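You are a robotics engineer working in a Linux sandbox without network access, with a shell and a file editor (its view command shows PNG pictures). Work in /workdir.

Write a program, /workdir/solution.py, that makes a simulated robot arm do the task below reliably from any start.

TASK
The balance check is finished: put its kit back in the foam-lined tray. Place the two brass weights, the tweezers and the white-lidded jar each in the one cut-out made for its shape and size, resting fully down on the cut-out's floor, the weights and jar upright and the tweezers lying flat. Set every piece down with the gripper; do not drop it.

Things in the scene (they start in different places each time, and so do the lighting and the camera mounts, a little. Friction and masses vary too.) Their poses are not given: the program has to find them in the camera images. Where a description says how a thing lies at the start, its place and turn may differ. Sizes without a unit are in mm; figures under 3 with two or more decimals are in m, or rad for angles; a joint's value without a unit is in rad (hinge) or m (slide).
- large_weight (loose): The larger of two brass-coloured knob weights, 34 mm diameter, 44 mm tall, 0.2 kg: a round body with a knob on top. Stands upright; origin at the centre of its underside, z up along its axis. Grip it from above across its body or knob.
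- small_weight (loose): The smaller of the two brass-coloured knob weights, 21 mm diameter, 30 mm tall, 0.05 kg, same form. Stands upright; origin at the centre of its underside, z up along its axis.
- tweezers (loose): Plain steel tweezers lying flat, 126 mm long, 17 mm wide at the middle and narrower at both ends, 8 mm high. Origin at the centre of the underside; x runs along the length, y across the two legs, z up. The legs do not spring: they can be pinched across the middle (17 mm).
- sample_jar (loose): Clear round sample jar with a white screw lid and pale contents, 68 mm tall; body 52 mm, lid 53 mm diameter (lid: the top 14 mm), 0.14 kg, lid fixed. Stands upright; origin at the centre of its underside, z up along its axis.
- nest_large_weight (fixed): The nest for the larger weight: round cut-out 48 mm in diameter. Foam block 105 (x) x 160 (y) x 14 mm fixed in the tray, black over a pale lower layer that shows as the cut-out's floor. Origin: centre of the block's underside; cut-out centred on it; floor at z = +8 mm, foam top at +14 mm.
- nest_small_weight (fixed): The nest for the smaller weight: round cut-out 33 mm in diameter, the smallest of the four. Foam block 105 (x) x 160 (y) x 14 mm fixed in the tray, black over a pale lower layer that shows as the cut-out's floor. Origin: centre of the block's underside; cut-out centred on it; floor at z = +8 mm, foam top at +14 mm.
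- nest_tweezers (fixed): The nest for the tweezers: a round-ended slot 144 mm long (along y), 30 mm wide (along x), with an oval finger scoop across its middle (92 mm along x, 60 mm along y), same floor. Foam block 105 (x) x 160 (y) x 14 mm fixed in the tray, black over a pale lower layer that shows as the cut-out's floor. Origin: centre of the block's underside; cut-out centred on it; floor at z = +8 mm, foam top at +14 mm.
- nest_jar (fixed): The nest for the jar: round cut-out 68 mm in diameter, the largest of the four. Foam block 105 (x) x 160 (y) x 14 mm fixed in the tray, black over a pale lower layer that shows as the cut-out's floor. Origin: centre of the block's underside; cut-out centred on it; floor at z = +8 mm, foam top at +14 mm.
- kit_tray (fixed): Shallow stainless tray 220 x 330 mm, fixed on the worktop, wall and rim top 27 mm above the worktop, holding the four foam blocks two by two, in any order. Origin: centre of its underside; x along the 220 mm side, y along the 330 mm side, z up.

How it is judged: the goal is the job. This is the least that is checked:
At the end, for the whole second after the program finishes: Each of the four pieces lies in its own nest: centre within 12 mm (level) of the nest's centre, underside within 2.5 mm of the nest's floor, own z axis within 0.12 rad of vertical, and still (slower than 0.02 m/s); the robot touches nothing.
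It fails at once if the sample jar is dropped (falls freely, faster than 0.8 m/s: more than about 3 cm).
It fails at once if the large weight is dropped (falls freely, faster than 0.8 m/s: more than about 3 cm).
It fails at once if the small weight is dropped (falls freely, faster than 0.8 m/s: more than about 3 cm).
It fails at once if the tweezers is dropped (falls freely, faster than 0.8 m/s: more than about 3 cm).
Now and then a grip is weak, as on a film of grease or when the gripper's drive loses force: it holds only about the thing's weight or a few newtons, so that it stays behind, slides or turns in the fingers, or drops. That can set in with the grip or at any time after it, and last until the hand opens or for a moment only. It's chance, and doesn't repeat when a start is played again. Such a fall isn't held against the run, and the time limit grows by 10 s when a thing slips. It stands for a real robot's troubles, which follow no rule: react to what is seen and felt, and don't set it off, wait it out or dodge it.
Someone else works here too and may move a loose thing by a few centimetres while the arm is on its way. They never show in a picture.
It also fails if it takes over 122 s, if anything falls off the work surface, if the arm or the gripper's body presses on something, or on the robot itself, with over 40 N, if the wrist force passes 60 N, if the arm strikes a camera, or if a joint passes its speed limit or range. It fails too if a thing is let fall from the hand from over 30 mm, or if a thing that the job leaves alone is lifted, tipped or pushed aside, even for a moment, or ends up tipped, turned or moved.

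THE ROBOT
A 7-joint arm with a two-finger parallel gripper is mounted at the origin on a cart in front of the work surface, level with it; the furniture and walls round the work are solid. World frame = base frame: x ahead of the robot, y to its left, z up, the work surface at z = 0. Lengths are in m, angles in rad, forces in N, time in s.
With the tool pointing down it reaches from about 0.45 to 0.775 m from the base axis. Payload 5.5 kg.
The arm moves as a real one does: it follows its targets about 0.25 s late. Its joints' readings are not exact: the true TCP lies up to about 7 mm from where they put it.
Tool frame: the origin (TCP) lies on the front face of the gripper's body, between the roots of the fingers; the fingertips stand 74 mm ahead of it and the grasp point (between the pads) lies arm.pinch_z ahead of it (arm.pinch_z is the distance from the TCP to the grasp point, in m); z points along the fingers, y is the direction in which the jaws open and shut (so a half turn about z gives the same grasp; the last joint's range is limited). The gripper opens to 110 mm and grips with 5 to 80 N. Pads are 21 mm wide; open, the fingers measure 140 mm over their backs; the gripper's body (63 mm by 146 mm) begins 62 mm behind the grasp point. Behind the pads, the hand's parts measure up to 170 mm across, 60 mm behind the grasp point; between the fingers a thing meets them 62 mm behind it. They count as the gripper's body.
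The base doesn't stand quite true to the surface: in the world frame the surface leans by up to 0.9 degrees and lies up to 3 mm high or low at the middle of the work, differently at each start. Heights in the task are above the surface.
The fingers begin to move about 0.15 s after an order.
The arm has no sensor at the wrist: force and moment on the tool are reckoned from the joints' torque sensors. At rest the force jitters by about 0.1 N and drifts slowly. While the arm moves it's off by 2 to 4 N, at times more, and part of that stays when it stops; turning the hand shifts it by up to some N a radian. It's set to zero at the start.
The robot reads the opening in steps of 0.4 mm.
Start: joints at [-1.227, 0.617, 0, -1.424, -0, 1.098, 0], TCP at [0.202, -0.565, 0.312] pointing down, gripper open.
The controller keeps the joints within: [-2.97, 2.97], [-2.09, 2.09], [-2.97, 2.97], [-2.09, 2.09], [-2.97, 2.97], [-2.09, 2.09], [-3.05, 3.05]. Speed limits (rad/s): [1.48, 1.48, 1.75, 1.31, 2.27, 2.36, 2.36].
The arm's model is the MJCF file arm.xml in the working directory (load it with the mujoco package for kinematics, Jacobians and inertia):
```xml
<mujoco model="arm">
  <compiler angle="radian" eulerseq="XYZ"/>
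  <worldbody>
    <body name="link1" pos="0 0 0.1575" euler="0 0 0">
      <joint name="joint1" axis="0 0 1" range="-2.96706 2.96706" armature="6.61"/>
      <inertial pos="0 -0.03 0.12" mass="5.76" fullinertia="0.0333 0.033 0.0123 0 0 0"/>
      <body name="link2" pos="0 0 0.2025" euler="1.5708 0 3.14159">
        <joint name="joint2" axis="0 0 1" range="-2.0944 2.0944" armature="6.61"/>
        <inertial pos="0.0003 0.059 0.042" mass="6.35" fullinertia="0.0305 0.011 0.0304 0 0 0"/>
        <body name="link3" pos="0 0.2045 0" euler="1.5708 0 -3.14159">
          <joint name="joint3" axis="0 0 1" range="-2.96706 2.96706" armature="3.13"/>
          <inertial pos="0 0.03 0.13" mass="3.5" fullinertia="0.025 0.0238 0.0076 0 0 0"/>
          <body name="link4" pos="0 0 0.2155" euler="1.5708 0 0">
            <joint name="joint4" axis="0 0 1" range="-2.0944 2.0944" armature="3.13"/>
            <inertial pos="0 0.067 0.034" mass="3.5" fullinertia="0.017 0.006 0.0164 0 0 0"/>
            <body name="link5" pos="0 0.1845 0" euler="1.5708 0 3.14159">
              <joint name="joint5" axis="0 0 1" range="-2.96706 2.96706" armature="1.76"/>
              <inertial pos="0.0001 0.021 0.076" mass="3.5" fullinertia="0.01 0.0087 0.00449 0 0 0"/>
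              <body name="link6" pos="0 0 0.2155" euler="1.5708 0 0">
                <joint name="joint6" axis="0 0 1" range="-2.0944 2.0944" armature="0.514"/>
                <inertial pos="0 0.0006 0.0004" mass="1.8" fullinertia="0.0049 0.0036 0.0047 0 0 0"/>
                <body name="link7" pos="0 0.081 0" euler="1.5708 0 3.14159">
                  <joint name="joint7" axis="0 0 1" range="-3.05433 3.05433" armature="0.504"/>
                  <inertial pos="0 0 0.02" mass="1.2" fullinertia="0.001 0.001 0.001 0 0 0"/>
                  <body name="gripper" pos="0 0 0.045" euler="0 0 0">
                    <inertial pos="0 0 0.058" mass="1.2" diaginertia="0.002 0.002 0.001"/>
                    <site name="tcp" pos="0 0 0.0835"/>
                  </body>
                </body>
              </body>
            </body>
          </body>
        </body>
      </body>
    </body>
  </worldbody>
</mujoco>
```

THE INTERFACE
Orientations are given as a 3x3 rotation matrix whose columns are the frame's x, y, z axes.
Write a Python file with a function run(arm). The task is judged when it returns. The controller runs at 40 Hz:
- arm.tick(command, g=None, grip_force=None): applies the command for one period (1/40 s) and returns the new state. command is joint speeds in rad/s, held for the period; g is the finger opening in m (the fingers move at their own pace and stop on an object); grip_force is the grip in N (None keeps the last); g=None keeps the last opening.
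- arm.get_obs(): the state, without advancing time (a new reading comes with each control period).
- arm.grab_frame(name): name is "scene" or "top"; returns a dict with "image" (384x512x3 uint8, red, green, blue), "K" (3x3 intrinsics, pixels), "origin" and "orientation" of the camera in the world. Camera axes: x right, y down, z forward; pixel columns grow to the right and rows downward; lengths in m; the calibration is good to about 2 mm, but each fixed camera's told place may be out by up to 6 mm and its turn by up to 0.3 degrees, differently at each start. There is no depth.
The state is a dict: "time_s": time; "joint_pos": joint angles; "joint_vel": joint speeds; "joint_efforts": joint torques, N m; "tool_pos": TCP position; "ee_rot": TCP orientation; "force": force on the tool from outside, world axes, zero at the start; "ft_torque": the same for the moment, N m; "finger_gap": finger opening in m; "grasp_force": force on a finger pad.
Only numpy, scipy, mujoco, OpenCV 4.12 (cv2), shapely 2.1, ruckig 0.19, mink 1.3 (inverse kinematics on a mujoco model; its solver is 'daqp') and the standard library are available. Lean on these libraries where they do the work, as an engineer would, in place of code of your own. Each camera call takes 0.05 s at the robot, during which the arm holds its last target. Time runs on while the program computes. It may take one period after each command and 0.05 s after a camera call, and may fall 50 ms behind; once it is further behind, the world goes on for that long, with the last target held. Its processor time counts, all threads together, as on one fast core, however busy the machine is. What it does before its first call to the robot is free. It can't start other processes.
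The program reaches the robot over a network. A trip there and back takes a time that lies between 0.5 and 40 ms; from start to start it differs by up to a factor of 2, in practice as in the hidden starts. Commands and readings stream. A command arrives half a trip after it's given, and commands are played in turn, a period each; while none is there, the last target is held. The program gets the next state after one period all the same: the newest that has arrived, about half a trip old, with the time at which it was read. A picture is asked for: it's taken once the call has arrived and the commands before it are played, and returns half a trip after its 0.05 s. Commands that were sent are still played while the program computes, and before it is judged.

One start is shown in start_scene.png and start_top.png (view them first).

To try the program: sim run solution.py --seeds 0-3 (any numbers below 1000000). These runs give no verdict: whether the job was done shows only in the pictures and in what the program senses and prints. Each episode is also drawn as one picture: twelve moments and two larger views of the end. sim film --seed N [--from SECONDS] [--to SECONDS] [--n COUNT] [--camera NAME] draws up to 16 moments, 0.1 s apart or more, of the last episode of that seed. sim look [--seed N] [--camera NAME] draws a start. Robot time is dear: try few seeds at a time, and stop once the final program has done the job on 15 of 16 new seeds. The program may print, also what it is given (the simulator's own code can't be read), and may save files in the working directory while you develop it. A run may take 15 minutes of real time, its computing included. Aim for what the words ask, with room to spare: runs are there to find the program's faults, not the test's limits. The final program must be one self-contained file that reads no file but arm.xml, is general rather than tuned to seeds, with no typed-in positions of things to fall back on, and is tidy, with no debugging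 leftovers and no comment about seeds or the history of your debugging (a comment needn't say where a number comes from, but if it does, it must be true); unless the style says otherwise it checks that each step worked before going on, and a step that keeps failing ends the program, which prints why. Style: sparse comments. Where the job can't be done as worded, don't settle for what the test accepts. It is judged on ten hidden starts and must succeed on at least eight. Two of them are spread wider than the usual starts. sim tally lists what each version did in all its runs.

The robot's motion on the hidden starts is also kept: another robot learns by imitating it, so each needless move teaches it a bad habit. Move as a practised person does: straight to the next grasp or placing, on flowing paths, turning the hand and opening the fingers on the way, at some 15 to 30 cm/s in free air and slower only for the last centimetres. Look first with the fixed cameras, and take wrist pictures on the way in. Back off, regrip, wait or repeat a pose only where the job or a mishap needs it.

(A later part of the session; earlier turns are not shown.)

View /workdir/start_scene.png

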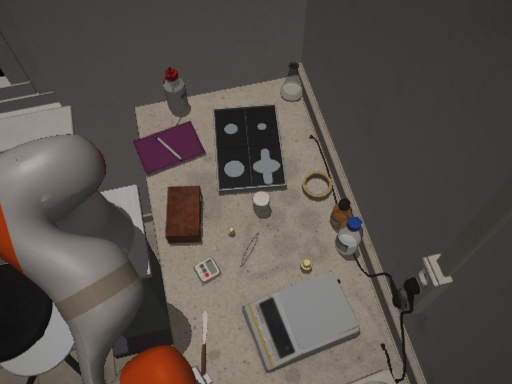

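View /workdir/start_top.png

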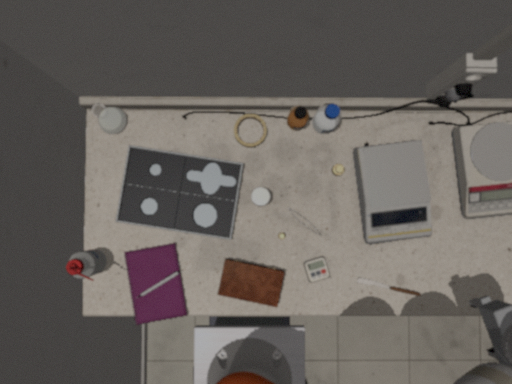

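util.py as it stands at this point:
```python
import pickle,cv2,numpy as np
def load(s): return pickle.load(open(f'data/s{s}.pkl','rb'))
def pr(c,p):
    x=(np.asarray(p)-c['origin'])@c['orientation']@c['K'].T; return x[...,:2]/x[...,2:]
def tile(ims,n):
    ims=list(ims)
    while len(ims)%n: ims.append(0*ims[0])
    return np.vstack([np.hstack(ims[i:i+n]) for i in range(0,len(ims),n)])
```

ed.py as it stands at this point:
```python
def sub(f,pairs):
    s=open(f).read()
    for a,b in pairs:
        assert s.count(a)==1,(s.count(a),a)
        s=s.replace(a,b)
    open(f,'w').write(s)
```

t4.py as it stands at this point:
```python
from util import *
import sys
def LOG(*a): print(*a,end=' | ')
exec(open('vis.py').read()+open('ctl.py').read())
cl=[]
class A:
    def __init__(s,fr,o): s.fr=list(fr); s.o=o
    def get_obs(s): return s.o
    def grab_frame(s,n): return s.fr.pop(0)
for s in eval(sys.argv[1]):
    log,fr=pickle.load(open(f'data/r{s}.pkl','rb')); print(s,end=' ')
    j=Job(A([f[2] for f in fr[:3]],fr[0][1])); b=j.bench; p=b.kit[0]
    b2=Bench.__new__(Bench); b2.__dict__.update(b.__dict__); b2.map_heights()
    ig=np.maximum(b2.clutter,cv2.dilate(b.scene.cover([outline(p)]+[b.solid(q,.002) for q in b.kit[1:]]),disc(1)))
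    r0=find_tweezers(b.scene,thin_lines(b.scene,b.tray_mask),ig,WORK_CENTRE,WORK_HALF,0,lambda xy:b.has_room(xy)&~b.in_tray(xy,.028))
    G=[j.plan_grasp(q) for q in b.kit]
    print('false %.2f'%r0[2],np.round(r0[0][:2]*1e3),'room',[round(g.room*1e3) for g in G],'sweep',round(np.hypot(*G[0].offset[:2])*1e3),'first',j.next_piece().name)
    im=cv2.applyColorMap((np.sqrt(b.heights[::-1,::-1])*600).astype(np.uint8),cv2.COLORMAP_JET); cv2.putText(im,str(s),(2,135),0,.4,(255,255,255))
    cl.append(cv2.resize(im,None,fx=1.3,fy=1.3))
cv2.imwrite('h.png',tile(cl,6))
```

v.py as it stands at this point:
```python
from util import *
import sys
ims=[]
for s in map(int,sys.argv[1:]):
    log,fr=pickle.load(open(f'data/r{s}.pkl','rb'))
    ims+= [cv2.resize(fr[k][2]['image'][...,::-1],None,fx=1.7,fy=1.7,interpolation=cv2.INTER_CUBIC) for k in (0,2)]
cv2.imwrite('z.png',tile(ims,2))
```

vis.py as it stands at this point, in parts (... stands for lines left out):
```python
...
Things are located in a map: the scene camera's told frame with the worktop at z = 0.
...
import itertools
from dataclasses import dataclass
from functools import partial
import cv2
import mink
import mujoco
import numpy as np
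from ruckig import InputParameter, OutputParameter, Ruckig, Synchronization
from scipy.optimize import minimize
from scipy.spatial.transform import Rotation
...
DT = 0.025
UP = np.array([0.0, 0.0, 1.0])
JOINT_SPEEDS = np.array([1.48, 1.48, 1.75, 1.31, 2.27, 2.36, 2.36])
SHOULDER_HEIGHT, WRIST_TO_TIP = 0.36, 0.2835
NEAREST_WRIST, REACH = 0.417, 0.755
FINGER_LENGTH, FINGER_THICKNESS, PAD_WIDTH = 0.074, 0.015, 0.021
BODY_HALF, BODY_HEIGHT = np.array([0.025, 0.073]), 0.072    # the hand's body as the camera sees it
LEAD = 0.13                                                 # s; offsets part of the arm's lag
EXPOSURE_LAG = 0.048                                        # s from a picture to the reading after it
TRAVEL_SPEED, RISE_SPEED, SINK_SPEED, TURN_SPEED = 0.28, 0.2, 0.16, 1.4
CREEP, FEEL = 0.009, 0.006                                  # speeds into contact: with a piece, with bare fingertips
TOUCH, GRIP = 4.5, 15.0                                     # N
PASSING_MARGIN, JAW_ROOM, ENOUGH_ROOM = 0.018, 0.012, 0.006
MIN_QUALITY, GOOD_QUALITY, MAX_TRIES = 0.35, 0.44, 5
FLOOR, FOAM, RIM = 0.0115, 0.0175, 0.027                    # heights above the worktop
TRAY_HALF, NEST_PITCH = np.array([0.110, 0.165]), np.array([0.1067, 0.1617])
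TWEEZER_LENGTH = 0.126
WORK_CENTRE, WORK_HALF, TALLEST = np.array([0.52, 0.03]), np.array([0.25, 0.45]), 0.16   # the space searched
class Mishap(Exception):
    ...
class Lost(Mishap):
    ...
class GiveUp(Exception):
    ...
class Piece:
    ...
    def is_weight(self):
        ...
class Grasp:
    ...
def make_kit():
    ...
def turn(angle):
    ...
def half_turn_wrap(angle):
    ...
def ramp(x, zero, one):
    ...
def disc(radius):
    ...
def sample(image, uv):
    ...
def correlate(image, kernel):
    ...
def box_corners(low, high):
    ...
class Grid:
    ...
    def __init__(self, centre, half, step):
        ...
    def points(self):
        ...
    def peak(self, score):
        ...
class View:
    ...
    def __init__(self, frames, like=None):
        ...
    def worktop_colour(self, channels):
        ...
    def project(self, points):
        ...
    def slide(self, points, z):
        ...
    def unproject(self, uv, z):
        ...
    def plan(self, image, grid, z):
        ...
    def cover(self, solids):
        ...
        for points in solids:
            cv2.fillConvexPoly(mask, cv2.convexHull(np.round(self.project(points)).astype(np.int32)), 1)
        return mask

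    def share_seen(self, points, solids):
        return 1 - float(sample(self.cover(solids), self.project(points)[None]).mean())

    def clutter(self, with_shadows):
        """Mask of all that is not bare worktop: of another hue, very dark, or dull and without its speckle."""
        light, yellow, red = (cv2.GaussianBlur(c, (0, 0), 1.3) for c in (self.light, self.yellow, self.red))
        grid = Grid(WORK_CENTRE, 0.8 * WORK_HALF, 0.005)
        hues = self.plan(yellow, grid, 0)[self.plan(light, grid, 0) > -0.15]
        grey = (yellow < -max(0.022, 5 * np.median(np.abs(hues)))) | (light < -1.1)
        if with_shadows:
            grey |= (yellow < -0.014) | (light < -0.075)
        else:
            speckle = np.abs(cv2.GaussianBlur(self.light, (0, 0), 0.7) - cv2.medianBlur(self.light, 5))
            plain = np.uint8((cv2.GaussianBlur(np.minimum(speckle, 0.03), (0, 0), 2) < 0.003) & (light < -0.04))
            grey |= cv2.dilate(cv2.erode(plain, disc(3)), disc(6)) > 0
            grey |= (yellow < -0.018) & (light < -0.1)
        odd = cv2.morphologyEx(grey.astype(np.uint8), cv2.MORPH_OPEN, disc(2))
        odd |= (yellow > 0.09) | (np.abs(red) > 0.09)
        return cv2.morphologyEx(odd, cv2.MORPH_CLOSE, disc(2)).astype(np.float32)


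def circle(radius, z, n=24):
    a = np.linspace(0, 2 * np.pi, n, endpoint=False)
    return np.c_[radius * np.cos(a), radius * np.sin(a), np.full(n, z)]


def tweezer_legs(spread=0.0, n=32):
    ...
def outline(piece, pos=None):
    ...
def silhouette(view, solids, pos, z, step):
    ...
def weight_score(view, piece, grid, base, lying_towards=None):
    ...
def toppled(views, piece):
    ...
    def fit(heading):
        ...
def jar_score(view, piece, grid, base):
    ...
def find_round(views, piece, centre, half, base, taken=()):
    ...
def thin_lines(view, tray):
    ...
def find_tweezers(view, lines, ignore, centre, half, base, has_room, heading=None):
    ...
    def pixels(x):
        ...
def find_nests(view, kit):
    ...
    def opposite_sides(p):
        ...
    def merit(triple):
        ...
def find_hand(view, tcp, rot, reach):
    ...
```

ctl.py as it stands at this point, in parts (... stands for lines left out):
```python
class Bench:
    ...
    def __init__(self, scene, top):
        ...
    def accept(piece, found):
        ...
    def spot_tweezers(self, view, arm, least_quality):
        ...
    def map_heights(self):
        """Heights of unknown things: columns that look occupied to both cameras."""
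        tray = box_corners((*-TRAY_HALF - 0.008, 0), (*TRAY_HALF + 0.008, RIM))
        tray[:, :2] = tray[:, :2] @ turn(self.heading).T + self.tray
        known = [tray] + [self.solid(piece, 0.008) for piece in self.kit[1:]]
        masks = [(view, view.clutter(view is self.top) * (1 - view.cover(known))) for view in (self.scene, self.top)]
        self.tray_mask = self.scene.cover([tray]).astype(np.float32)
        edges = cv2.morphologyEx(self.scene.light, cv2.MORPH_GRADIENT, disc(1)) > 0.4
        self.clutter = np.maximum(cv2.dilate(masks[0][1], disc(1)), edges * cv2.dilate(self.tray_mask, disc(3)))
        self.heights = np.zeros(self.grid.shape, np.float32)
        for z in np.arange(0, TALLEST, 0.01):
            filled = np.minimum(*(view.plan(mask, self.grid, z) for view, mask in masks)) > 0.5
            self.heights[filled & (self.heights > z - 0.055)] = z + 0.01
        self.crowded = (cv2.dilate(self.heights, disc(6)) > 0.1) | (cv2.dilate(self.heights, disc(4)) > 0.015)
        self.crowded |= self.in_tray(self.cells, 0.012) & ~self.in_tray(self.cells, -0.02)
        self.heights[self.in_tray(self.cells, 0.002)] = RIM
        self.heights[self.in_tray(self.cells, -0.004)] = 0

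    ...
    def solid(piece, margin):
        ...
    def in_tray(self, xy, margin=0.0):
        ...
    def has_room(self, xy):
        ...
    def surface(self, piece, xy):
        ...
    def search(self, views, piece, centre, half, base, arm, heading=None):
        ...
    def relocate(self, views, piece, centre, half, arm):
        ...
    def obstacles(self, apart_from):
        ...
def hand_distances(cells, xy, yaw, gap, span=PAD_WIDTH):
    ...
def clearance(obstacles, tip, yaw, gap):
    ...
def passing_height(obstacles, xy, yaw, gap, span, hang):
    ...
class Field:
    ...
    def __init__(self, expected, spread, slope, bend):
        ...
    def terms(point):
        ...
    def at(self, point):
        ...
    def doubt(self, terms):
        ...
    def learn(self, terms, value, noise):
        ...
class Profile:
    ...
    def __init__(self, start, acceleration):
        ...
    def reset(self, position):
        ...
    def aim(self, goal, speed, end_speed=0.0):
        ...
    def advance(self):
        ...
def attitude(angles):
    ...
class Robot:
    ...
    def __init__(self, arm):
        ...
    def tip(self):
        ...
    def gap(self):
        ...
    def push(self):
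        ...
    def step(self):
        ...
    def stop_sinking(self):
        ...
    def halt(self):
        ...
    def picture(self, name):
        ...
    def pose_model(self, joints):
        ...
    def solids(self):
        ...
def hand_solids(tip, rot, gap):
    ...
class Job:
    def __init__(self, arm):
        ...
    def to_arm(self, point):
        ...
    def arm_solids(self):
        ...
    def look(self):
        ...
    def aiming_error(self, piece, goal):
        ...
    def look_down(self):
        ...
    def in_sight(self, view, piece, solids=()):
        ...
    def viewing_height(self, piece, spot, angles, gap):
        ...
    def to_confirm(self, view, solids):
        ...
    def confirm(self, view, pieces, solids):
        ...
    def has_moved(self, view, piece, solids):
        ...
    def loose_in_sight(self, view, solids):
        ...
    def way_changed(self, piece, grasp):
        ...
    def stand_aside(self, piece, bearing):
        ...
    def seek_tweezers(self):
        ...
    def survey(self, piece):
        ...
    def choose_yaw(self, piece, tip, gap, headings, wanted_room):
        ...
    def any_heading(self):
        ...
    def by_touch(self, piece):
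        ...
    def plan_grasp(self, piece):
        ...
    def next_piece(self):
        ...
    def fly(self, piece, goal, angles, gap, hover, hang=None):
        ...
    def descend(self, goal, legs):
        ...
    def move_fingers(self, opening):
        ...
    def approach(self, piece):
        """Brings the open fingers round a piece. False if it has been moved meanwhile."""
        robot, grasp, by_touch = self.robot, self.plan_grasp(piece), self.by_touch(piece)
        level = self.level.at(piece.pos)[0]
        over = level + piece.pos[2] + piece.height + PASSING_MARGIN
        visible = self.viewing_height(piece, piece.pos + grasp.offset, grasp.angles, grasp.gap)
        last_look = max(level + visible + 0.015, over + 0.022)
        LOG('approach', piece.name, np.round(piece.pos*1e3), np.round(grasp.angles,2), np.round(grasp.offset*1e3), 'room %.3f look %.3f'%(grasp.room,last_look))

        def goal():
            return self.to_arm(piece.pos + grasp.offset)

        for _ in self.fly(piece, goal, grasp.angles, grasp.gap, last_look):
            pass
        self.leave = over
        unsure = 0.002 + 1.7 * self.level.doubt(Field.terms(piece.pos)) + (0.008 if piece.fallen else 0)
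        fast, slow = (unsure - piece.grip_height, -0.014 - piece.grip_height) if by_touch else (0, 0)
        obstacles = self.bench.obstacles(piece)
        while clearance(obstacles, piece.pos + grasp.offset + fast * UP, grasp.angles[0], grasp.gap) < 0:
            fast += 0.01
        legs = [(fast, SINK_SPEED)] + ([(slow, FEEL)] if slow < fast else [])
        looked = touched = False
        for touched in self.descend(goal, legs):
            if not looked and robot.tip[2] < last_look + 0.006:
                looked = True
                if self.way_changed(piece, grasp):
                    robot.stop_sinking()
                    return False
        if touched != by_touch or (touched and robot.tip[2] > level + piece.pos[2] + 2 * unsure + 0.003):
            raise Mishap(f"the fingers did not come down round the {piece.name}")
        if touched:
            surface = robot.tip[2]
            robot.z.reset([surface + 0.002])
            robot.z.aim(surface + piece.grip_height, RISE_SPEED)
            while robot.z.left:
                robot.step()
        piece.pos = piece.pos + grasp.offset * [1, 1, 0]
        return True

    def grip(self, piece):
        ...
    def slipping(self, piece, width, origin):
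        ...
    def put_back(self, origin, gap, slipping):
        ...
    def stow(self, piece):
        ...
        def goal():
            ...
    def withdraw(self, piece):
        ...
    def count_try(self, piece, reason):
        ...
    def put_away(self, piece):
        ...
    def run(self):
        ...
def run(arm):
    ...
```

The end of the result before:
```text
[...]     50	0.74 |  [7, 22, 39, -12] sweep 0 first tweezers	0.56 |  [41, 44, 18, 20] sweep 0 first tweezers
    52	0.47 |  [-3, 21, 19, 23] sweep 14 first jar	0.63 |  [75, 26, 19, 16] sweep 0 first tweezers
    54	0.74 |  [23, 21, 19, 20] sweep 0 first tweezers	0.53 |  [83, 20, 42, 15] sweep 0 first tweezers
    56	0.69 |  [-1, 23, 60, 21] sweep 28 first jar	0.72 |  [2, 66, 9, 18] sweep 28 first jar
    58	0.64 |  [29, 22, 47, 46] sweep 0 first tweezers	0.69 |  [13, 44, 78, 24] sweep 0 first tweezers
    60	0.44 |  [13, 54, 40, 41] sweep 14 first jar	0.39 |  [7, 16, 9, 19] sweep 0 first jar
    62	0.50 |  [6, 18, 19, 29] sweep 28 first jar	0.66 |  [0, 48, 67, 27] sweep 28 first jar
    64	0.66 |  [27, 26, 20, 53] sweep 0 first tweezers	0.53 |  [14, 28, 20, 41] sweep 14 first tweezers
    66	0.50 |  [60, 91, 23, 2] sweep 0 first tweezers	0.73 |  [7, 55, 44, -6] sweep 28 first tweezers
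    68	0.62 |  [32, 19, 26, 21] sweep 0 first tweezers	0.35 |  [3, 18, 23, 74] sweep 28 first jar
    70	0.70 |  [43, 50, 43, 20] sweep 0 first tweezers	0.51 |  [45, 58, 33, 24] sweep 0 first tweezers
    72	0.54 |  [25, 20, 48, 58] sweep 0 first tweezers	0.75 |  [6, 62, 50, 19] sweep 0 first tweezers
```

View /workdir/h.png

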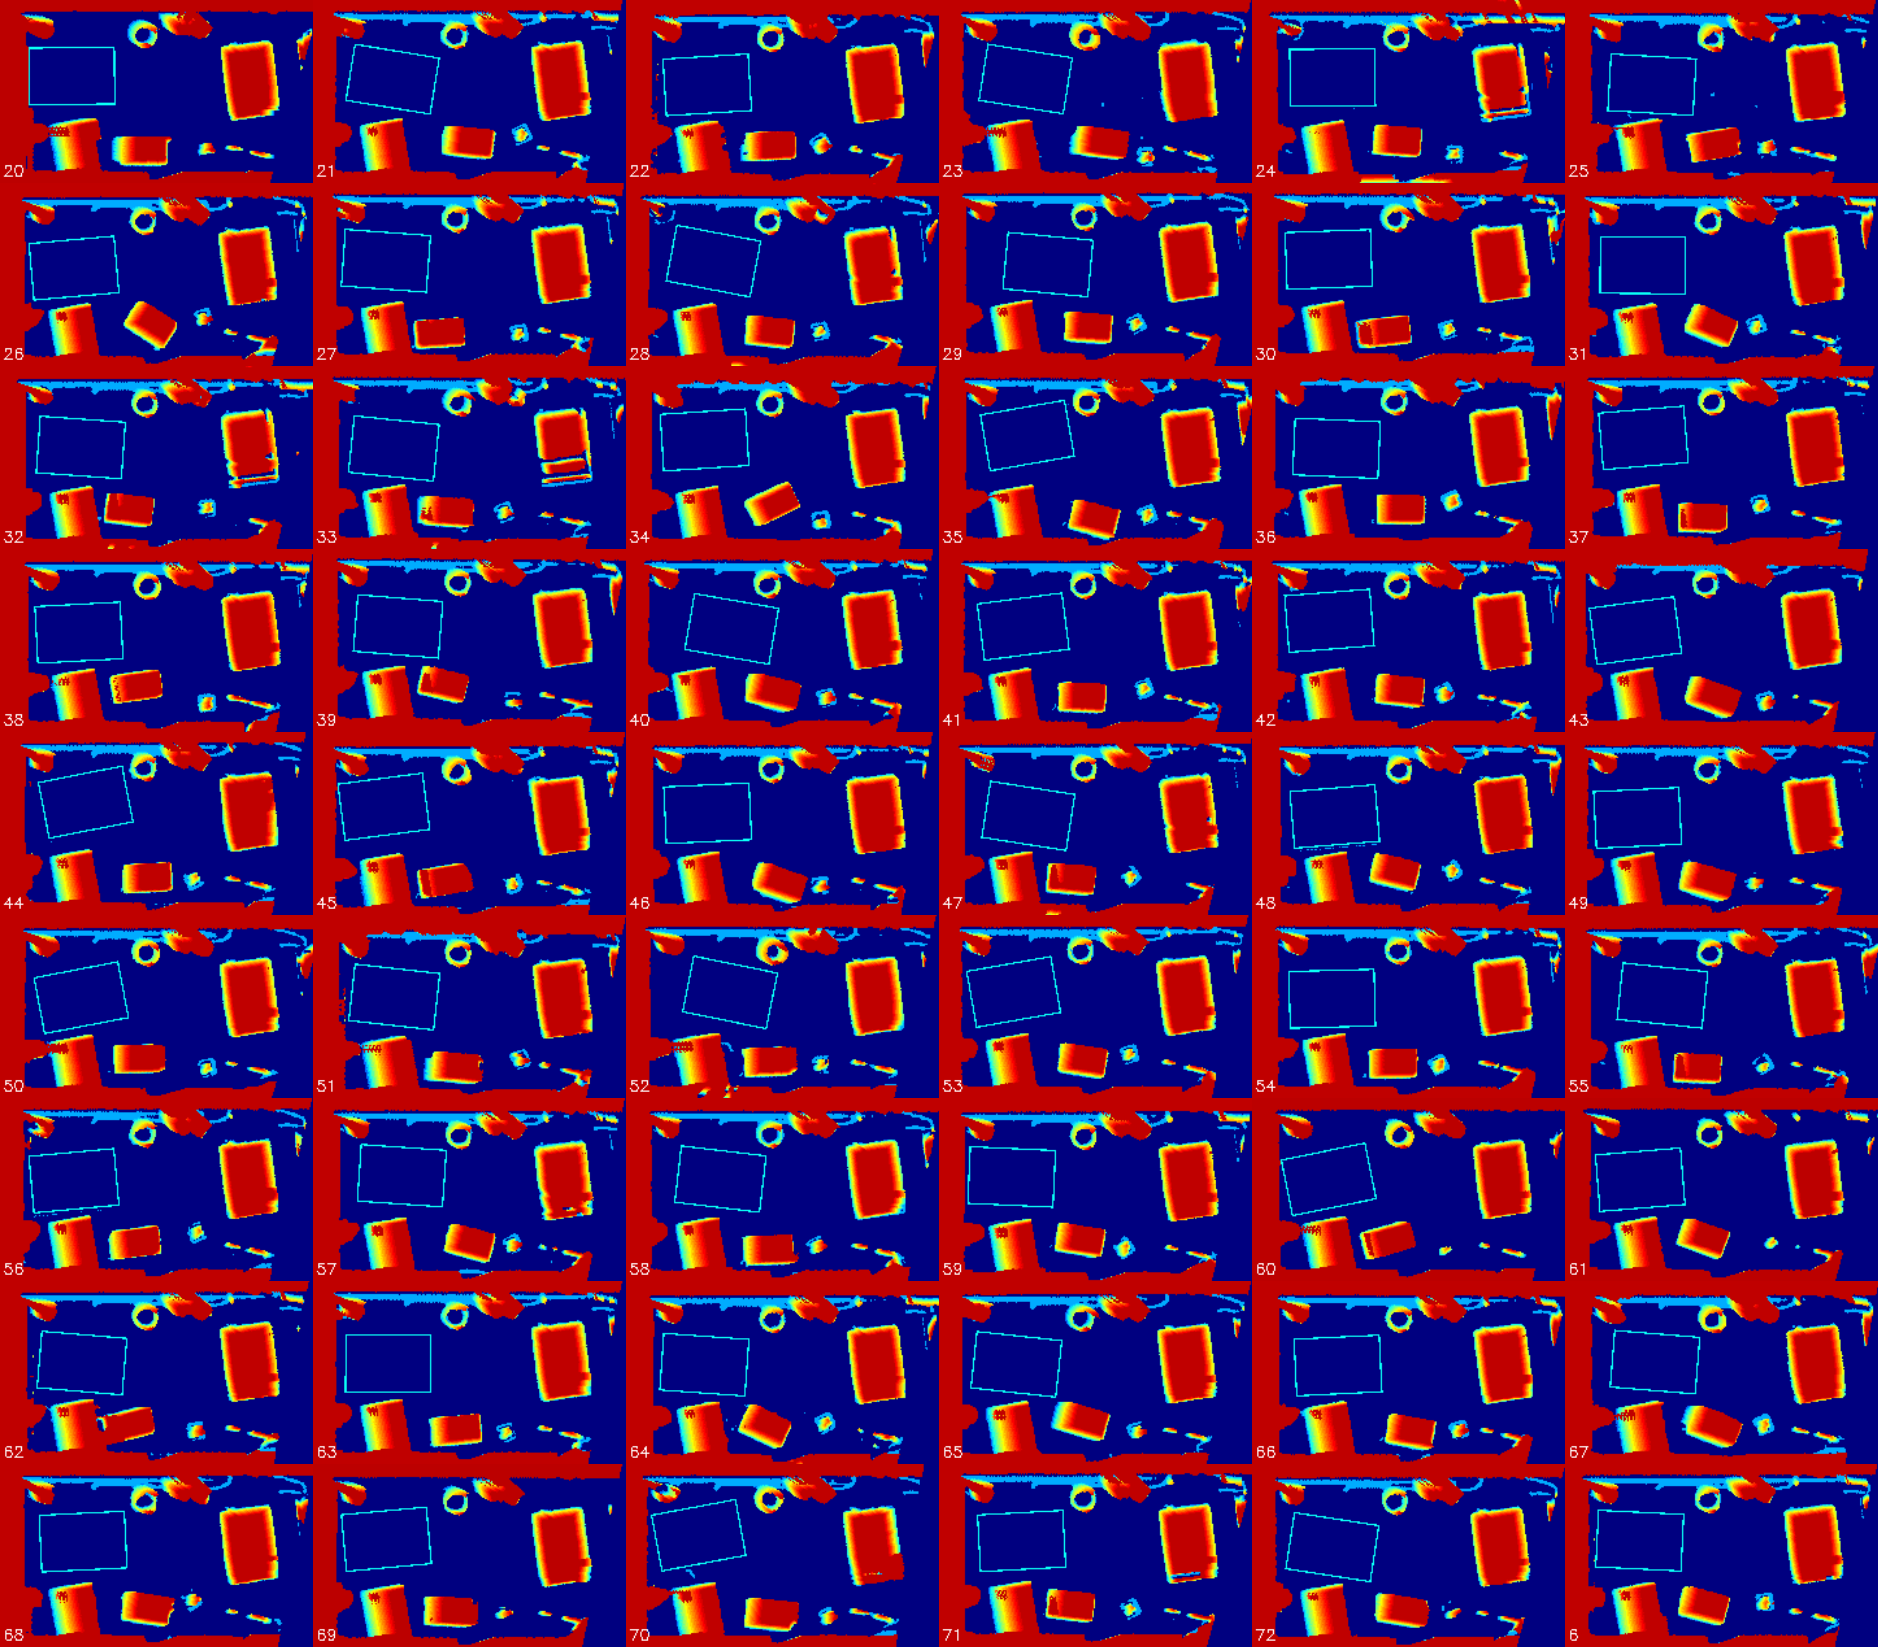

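```bash
cd /workdir; cat > u11.py <<'E'
from util import *
import sys
def LOG(*a): pass
exec(open('vis.py').read()+open('ctl.py').read())
class A:
    def __init__(s,fr,o): s.fr=list(fr); s.o=o
    def get_obs(s): return s.o
    def grab_frame(s,n): return s.fr.pop(0)
ims=[]
for s,k in eval(sys.argv[1]):
    log,fr=pickle.load(open(f'data/r{s}.pkl','rb'))
    j=Job(A([f[2] for f in fr[:3]],fr[0][1])); b=j.bench; p=b.kit[k]; j.felt=True
    for q in b.kit:
        if q is not p: q.pos=q.nest
    G=j.plan_grasp(p); g=Grid(p.pos,.13,.0008); tip=p.pos+G.offset
    H=sample(b.heights,((g.points()-b.grid.origin)/b.grid.step)[...,::-1])
    for im in (np.clip(b.top.plan(b.top.rgb,g,0)*180/np.exp(b.top.worktop[0]),0,255)[...,::-1].astype('u1'),cv2.applyColorMap((np.sqrt(H)*600).astype('u1'),2)):
        im=np.ascontiguousarray(im)
        for hx,hy in ((G.gap/2+.015,.0105),(G.gap/2,.0105),(.073,.0315)):
            c=np.array([(hx,hy),(hx,-hy),(-hx,-hy),(-hx,hy)])@turn(G.angles[0]).T+tip[:2]
            cv2.polylines(im,[np.round((c-g.origin)/g.step)[:,::-1].astype('i4')],True,(255,0,255))
        im=np.ascontiguousarray(im[::-1,::-1]); cv2.putText(im,'%d %s %d'%(s,np.round(p.pos[:2]*1e3),G.room*1e3),(2,15),0,.5,(255,255,255)); ims.append(im)
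cv2.imwrite('z.png',tile(ims,6))
E
python u11.py "[(47,3),(50,3),(67,3),(66,3),(45,2),(35,0),(52,0),(56,0),(57,0),(63,0),(69,0),(62,0)]"
```

View /workdir/z.png

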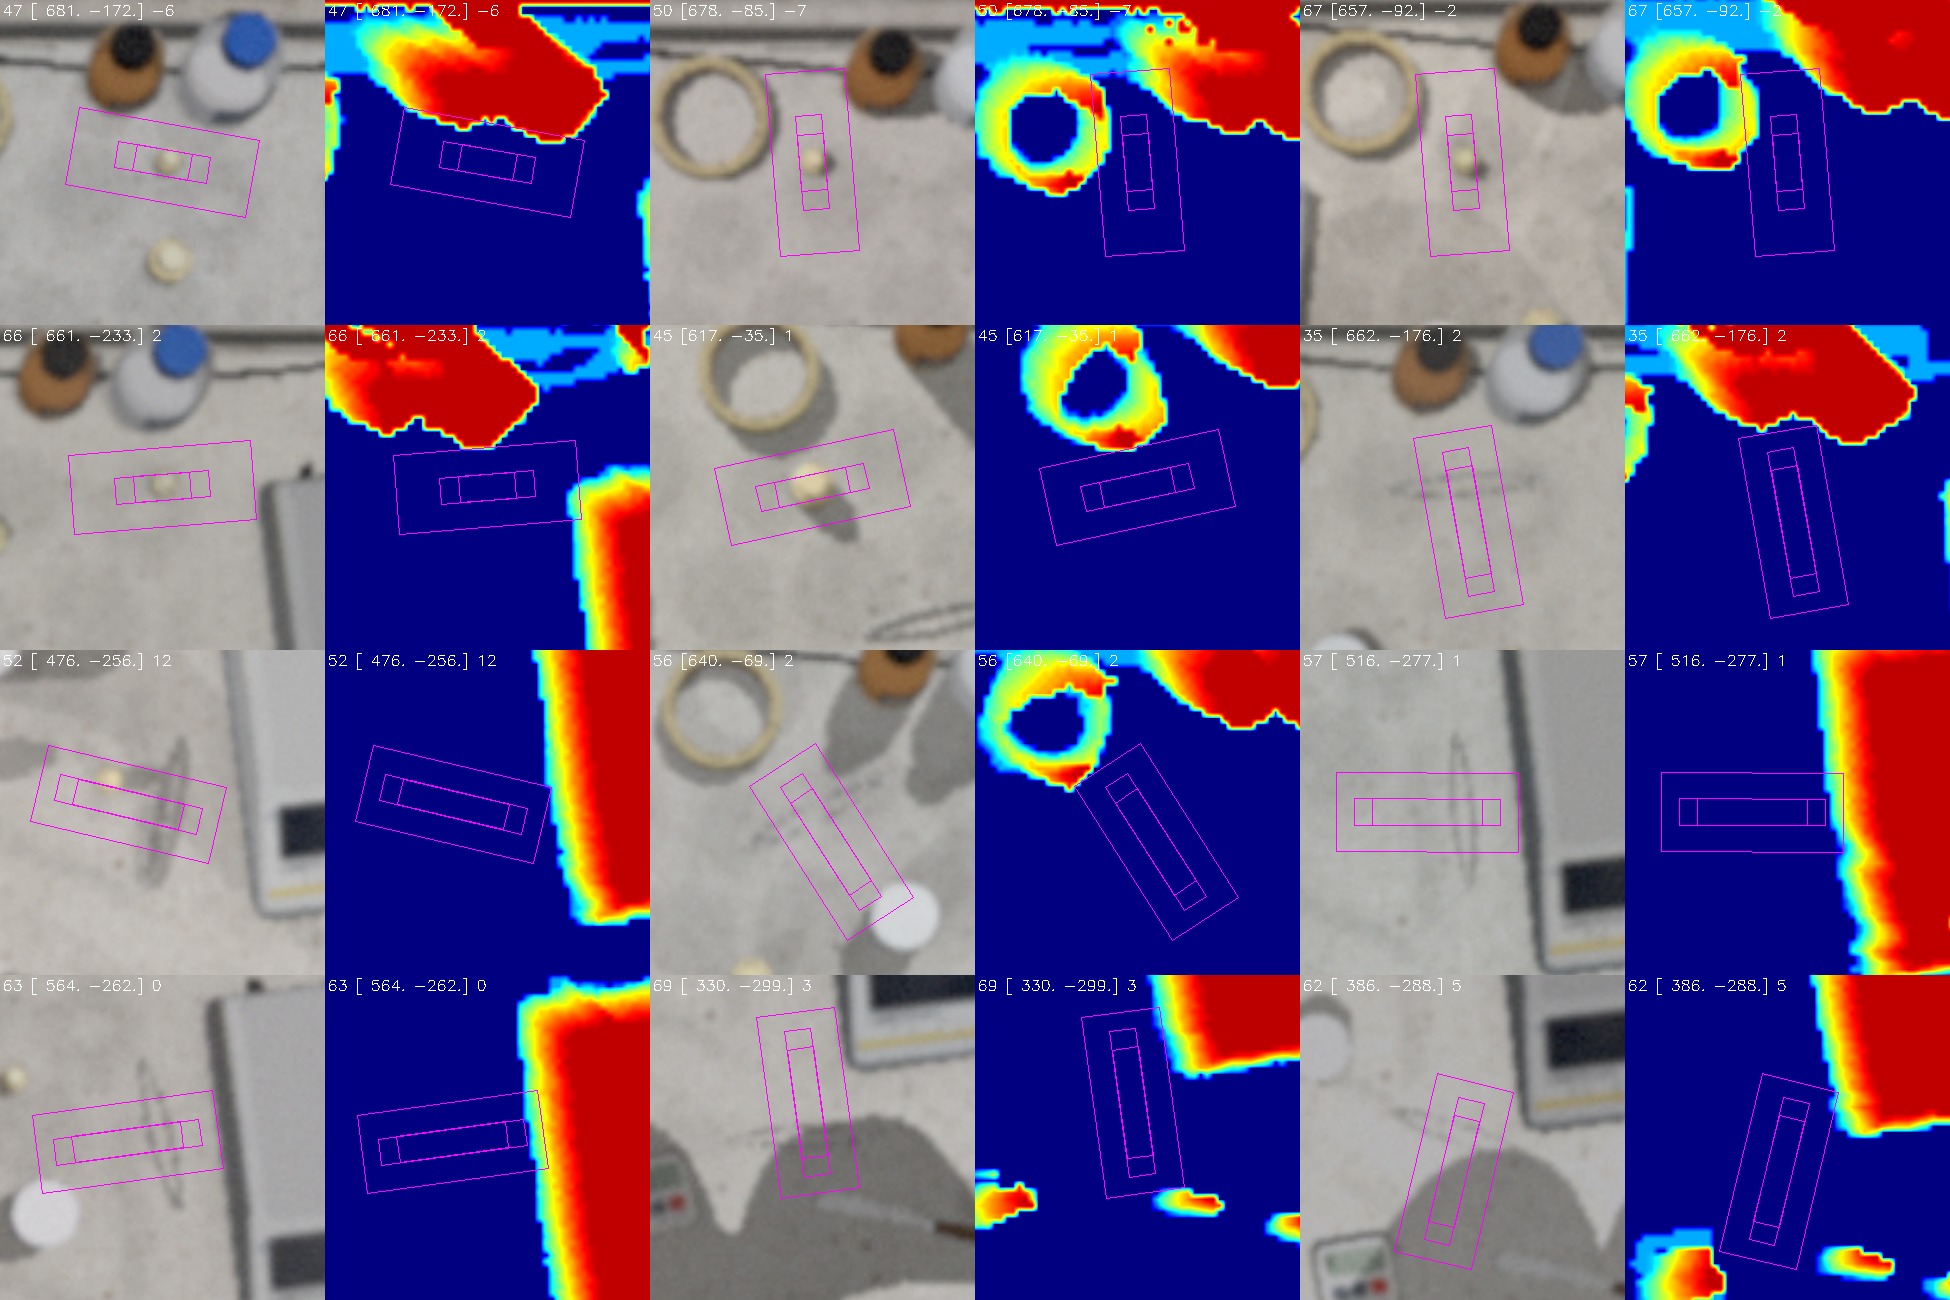

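```bash
cd /workdir; python - <<'E'
from ed import sub
s=open('vis.py').read()
a=s.index("    def clutter"); b=s.index("def circle")
s=s[:a]+'''    def clutter(self, tint):
        """Mask of what differs from the worktop in hue. A dull patch bluer by tint is a thing, not a shadow."""
        light, yellow, red = (cv2.GaussianBlur(c, (0, 0), 1.3) for c in (self.light, self.yellow, self.red))
        grid = Grid(WORK_CENTRE, 0.8 * WORK_HALF, 0.005)
        hues = self.plan(yellow, grid, 0)[self.plan(light, grid, 0) > -0.15]
        limit = max(0.022, 5 * np.median(np.abs(hues)))
        grey = (yellow < -limit) | ((yellow < -tint) & (light < -0.1)) | (light < -1.1)
        odd = cv2.morphologyEx(grey.astype(np.uint8), cv2.MORPH_OPEN, disc(2))
        odd |= (yellow > 0.09) | (np.abs(red) > 0.09)
        return cv2.morphologyEx(odd, cv2.MORPH_CLOSE, disc(2)).astype(np.float32)

    def dull(self):
        """Mask of all that is darker or bluer than the worktop, shadows included."""
        light, yellow = (cv2.GaussianBlur(c, (0, 0), 1.3) for c in (self.light, self.yellow))
        return np.float32((light < -0.075) | (yellow < -0.014))

    def plain(self):
        """Mask of large dull faces that lack the worktop's speckle."""
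        speckle = np.abs(cv2.GaussianBlur(self.light, (0, 0), 0.7) - cv2.medianBlur(self.light, 5))
        smooth = np.float32(cv2.GaussianBlur(np.minimum(speckle, 0.03), (0, 0), 2) < 0.003) * self.dull()
        return cv2.dilate(cv2.erode(smooth, disc(7)), disc(11))


'''+s[b:]
open('vis.py','w').write(s)
sub('ctl.py',[("        masks = [(view, view.clutter(view is self.top) * (1 - view.cover(known))) for view in (self.scene, self.top)]\n        self.tray_mask = self.scene.cover([tray]).astype(np.float32)\n        edges = cv2.morphologyEx(self.scene.light,",
"""        scene, top = self.scene, self.top
        pairs = [(a * (1 - scene.cover(known)), b * (1 - top.cover(known)))
                 for a, b in ((scene.clutter(0.018), top.clutter(0.01)), (scene.plain(), top.dull()))]
        self.tray_mask = scene.cover([tray]).astype(np.float32)
        edges = cv2.morphologyEx(scene.light,"""),
("cv2.dilate(masks[0][1], disc(1))","cv2.dilate(pairs[0][0], disc(1))"),
("            filled = np.minimum(*(view.plan(mask, self.grid, z) for view, mask in masks)) > 0.5\n",
"            filled = np.any([np.minimum(scene.plan(a, self.grid, z), top.plan(b, self.grid, z)) > 0.5\n                             for a, b in pairs], axis=0)\n"),
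("grasp.angles[0], grasp.gap) < 0:","grasp.angles[0], grasp.gap) < -0.003:")])
E
python t4.py "list(range(20,73))+[6]" | sed 's/.*q \(.*\)false.*room/\1/;' | paste - - | nl -v20 -i2;python u11.py "[(47,3),(50,3),(67,3),(66,3),(45,2),(35,0),(52,0),(56,0),(57,0),(63,0),(69,0),(62,0)]"
```

View /workdir/h.png

View /workdir/z.png

```text
    20	0.31 |  [4, 23, 46, 75] sweep 14 first jar	0.73 |  [-3, 40, 20, 29] sweep 28 first jar
    22	0.76 |  [17, 23, 20, 39] sweep 28 first tweezers	0.65 |  [29, 47, 46, 20] sweep 0 first tweezers
    24	0.75 |  [15, 59, 13, 16] sweep 14 first tweezers	0.77 |  [19, 18, 21, 17] sweep 0 first tweezers
    26	0.66 |  [30, 28, 26, 20] sweep 0 first tweezers	0.70 |  [32, 24, 29, 22] sweep 0 first tweezers
    28	0.46 |  [47, 42, 20, 18] sweep 0 first tweezers	0.45 |  [11, 47, 18, 18] sweep 0 first tweezers
    30	0.56 |  [29, 26, 25, 47] sweep 0 first tweezers	0.76 |  [51, 60, 24, 69] sweep 0 first tweezers
    32	0.78 |  [58, 32, 19, 21] sweep 0 first tweezers	0.66 |  [22, 21, 42, 22] sweep 0 first tweezers
    34	0.65 |  [36, 27, 23, 22] sweep 0 first tweezers	0.72 |  [3, 92, 45, 45] sweep 28 first jar
    36	0.77 |  [29, 22, 33, 21] sweep 0 first tweezers	0.61 |  [7, 96, 58, 22] sweep 0 first tweezers
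    38	0.52 |  [11, 27, 34, 25] sweep 0 first tweezers	0.46 |  [25, 19, 18, 22] sweep 0 first tweezers
    40	0.67 |  [18, 34, 22, 39] sweep 14 first tweezers	0.64 |  [12, 43, 20, 24] sweep 0 first tweezers
    42	0.74 |  [10, 24, 30, 11] sweep 14 first tweezers	0.56 |  [45, 46, 20, 42] sweep 0 first tweezers
    44	0.69 |  [9, 53, 18, 49] sweep 0 first tweezers	0.82 |  [66, 52, 16, 22] sweep 0 first tweezers
    46	0.72 |  [20, 54, 23, 45] sweep 0 first tweezers	0.67 |  [20, 78, 23, -5] sweep 0 first tweezers
    48	0.68 |  [15, 50, 17, 66] sweep 0 first tweezers	0.68 |  [30, 59, 30, 22] sweep 0 first tweezers
    50	0.74 |  [7, 22, 39, -1] sweep 0 first tweezers	0.56 |  [50, 44, 19, 17] sweep 0 first tweezers
    52	0.47 |  [-3, 21, 19, 23] sweep 14 first jar	0.63 |  [75, 26, 26, 16] sweep 0 first tweezers
    54	0.74 |  [26, 21, 20, 20] sweep 0 first tweezers	0.53 |  [83, 26, 42, 16] sweep 0 first tweezers
    56	0.69 |  [2, 23, 60, 21] sweep 28 first jar	0.72 |  [-3, 66, 16, 21] sweep 28 first jar
    58	0.64 |  [29, 22, 47, 46] sweep 0 first tweezers	0.69 |  [23, 44, 80, 18] sweep 0 first tweezers
    60	0.44 |  [13, 54, 40, 41] sweep 14 first jar	0.39 |  [7, 16, 18, 19] sweep 0 first jar
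    62	0.50 |  [6, 18, 19, 33] sweep 28 first tweezers	0.66 |  [-1, 48, 67, 34] sweep 28 first jar
    64	0.66 |  [27, 26, 21, 53] sweep 0 first tweezers	0.53 |  [9, 28, 16, 41] sweep 0 first tweezers
    66	0.50 |  [65, 91, 27, 2] sweep 0 first tweezers	0.73 |  [5, 55, 44, -3] sweep 28 first jar
    68	0.62 |  [45, 21, 26, 21] sweep 0 first tweezers	0.35 |  [3, 20, 23, 74] sweep 28 first jar
    70	0.70 |  [43, 50, 43, 25] sweep 0 first tweezers	0.51 |  [50, 58, 33, 24] sweep 0 first tweezers
    72	0.54 |  [25, 21, 53, 62] sweep 0 first tweezers	0.75 |  [11, 62, 50, 29] sweep 0 first tweezers
```

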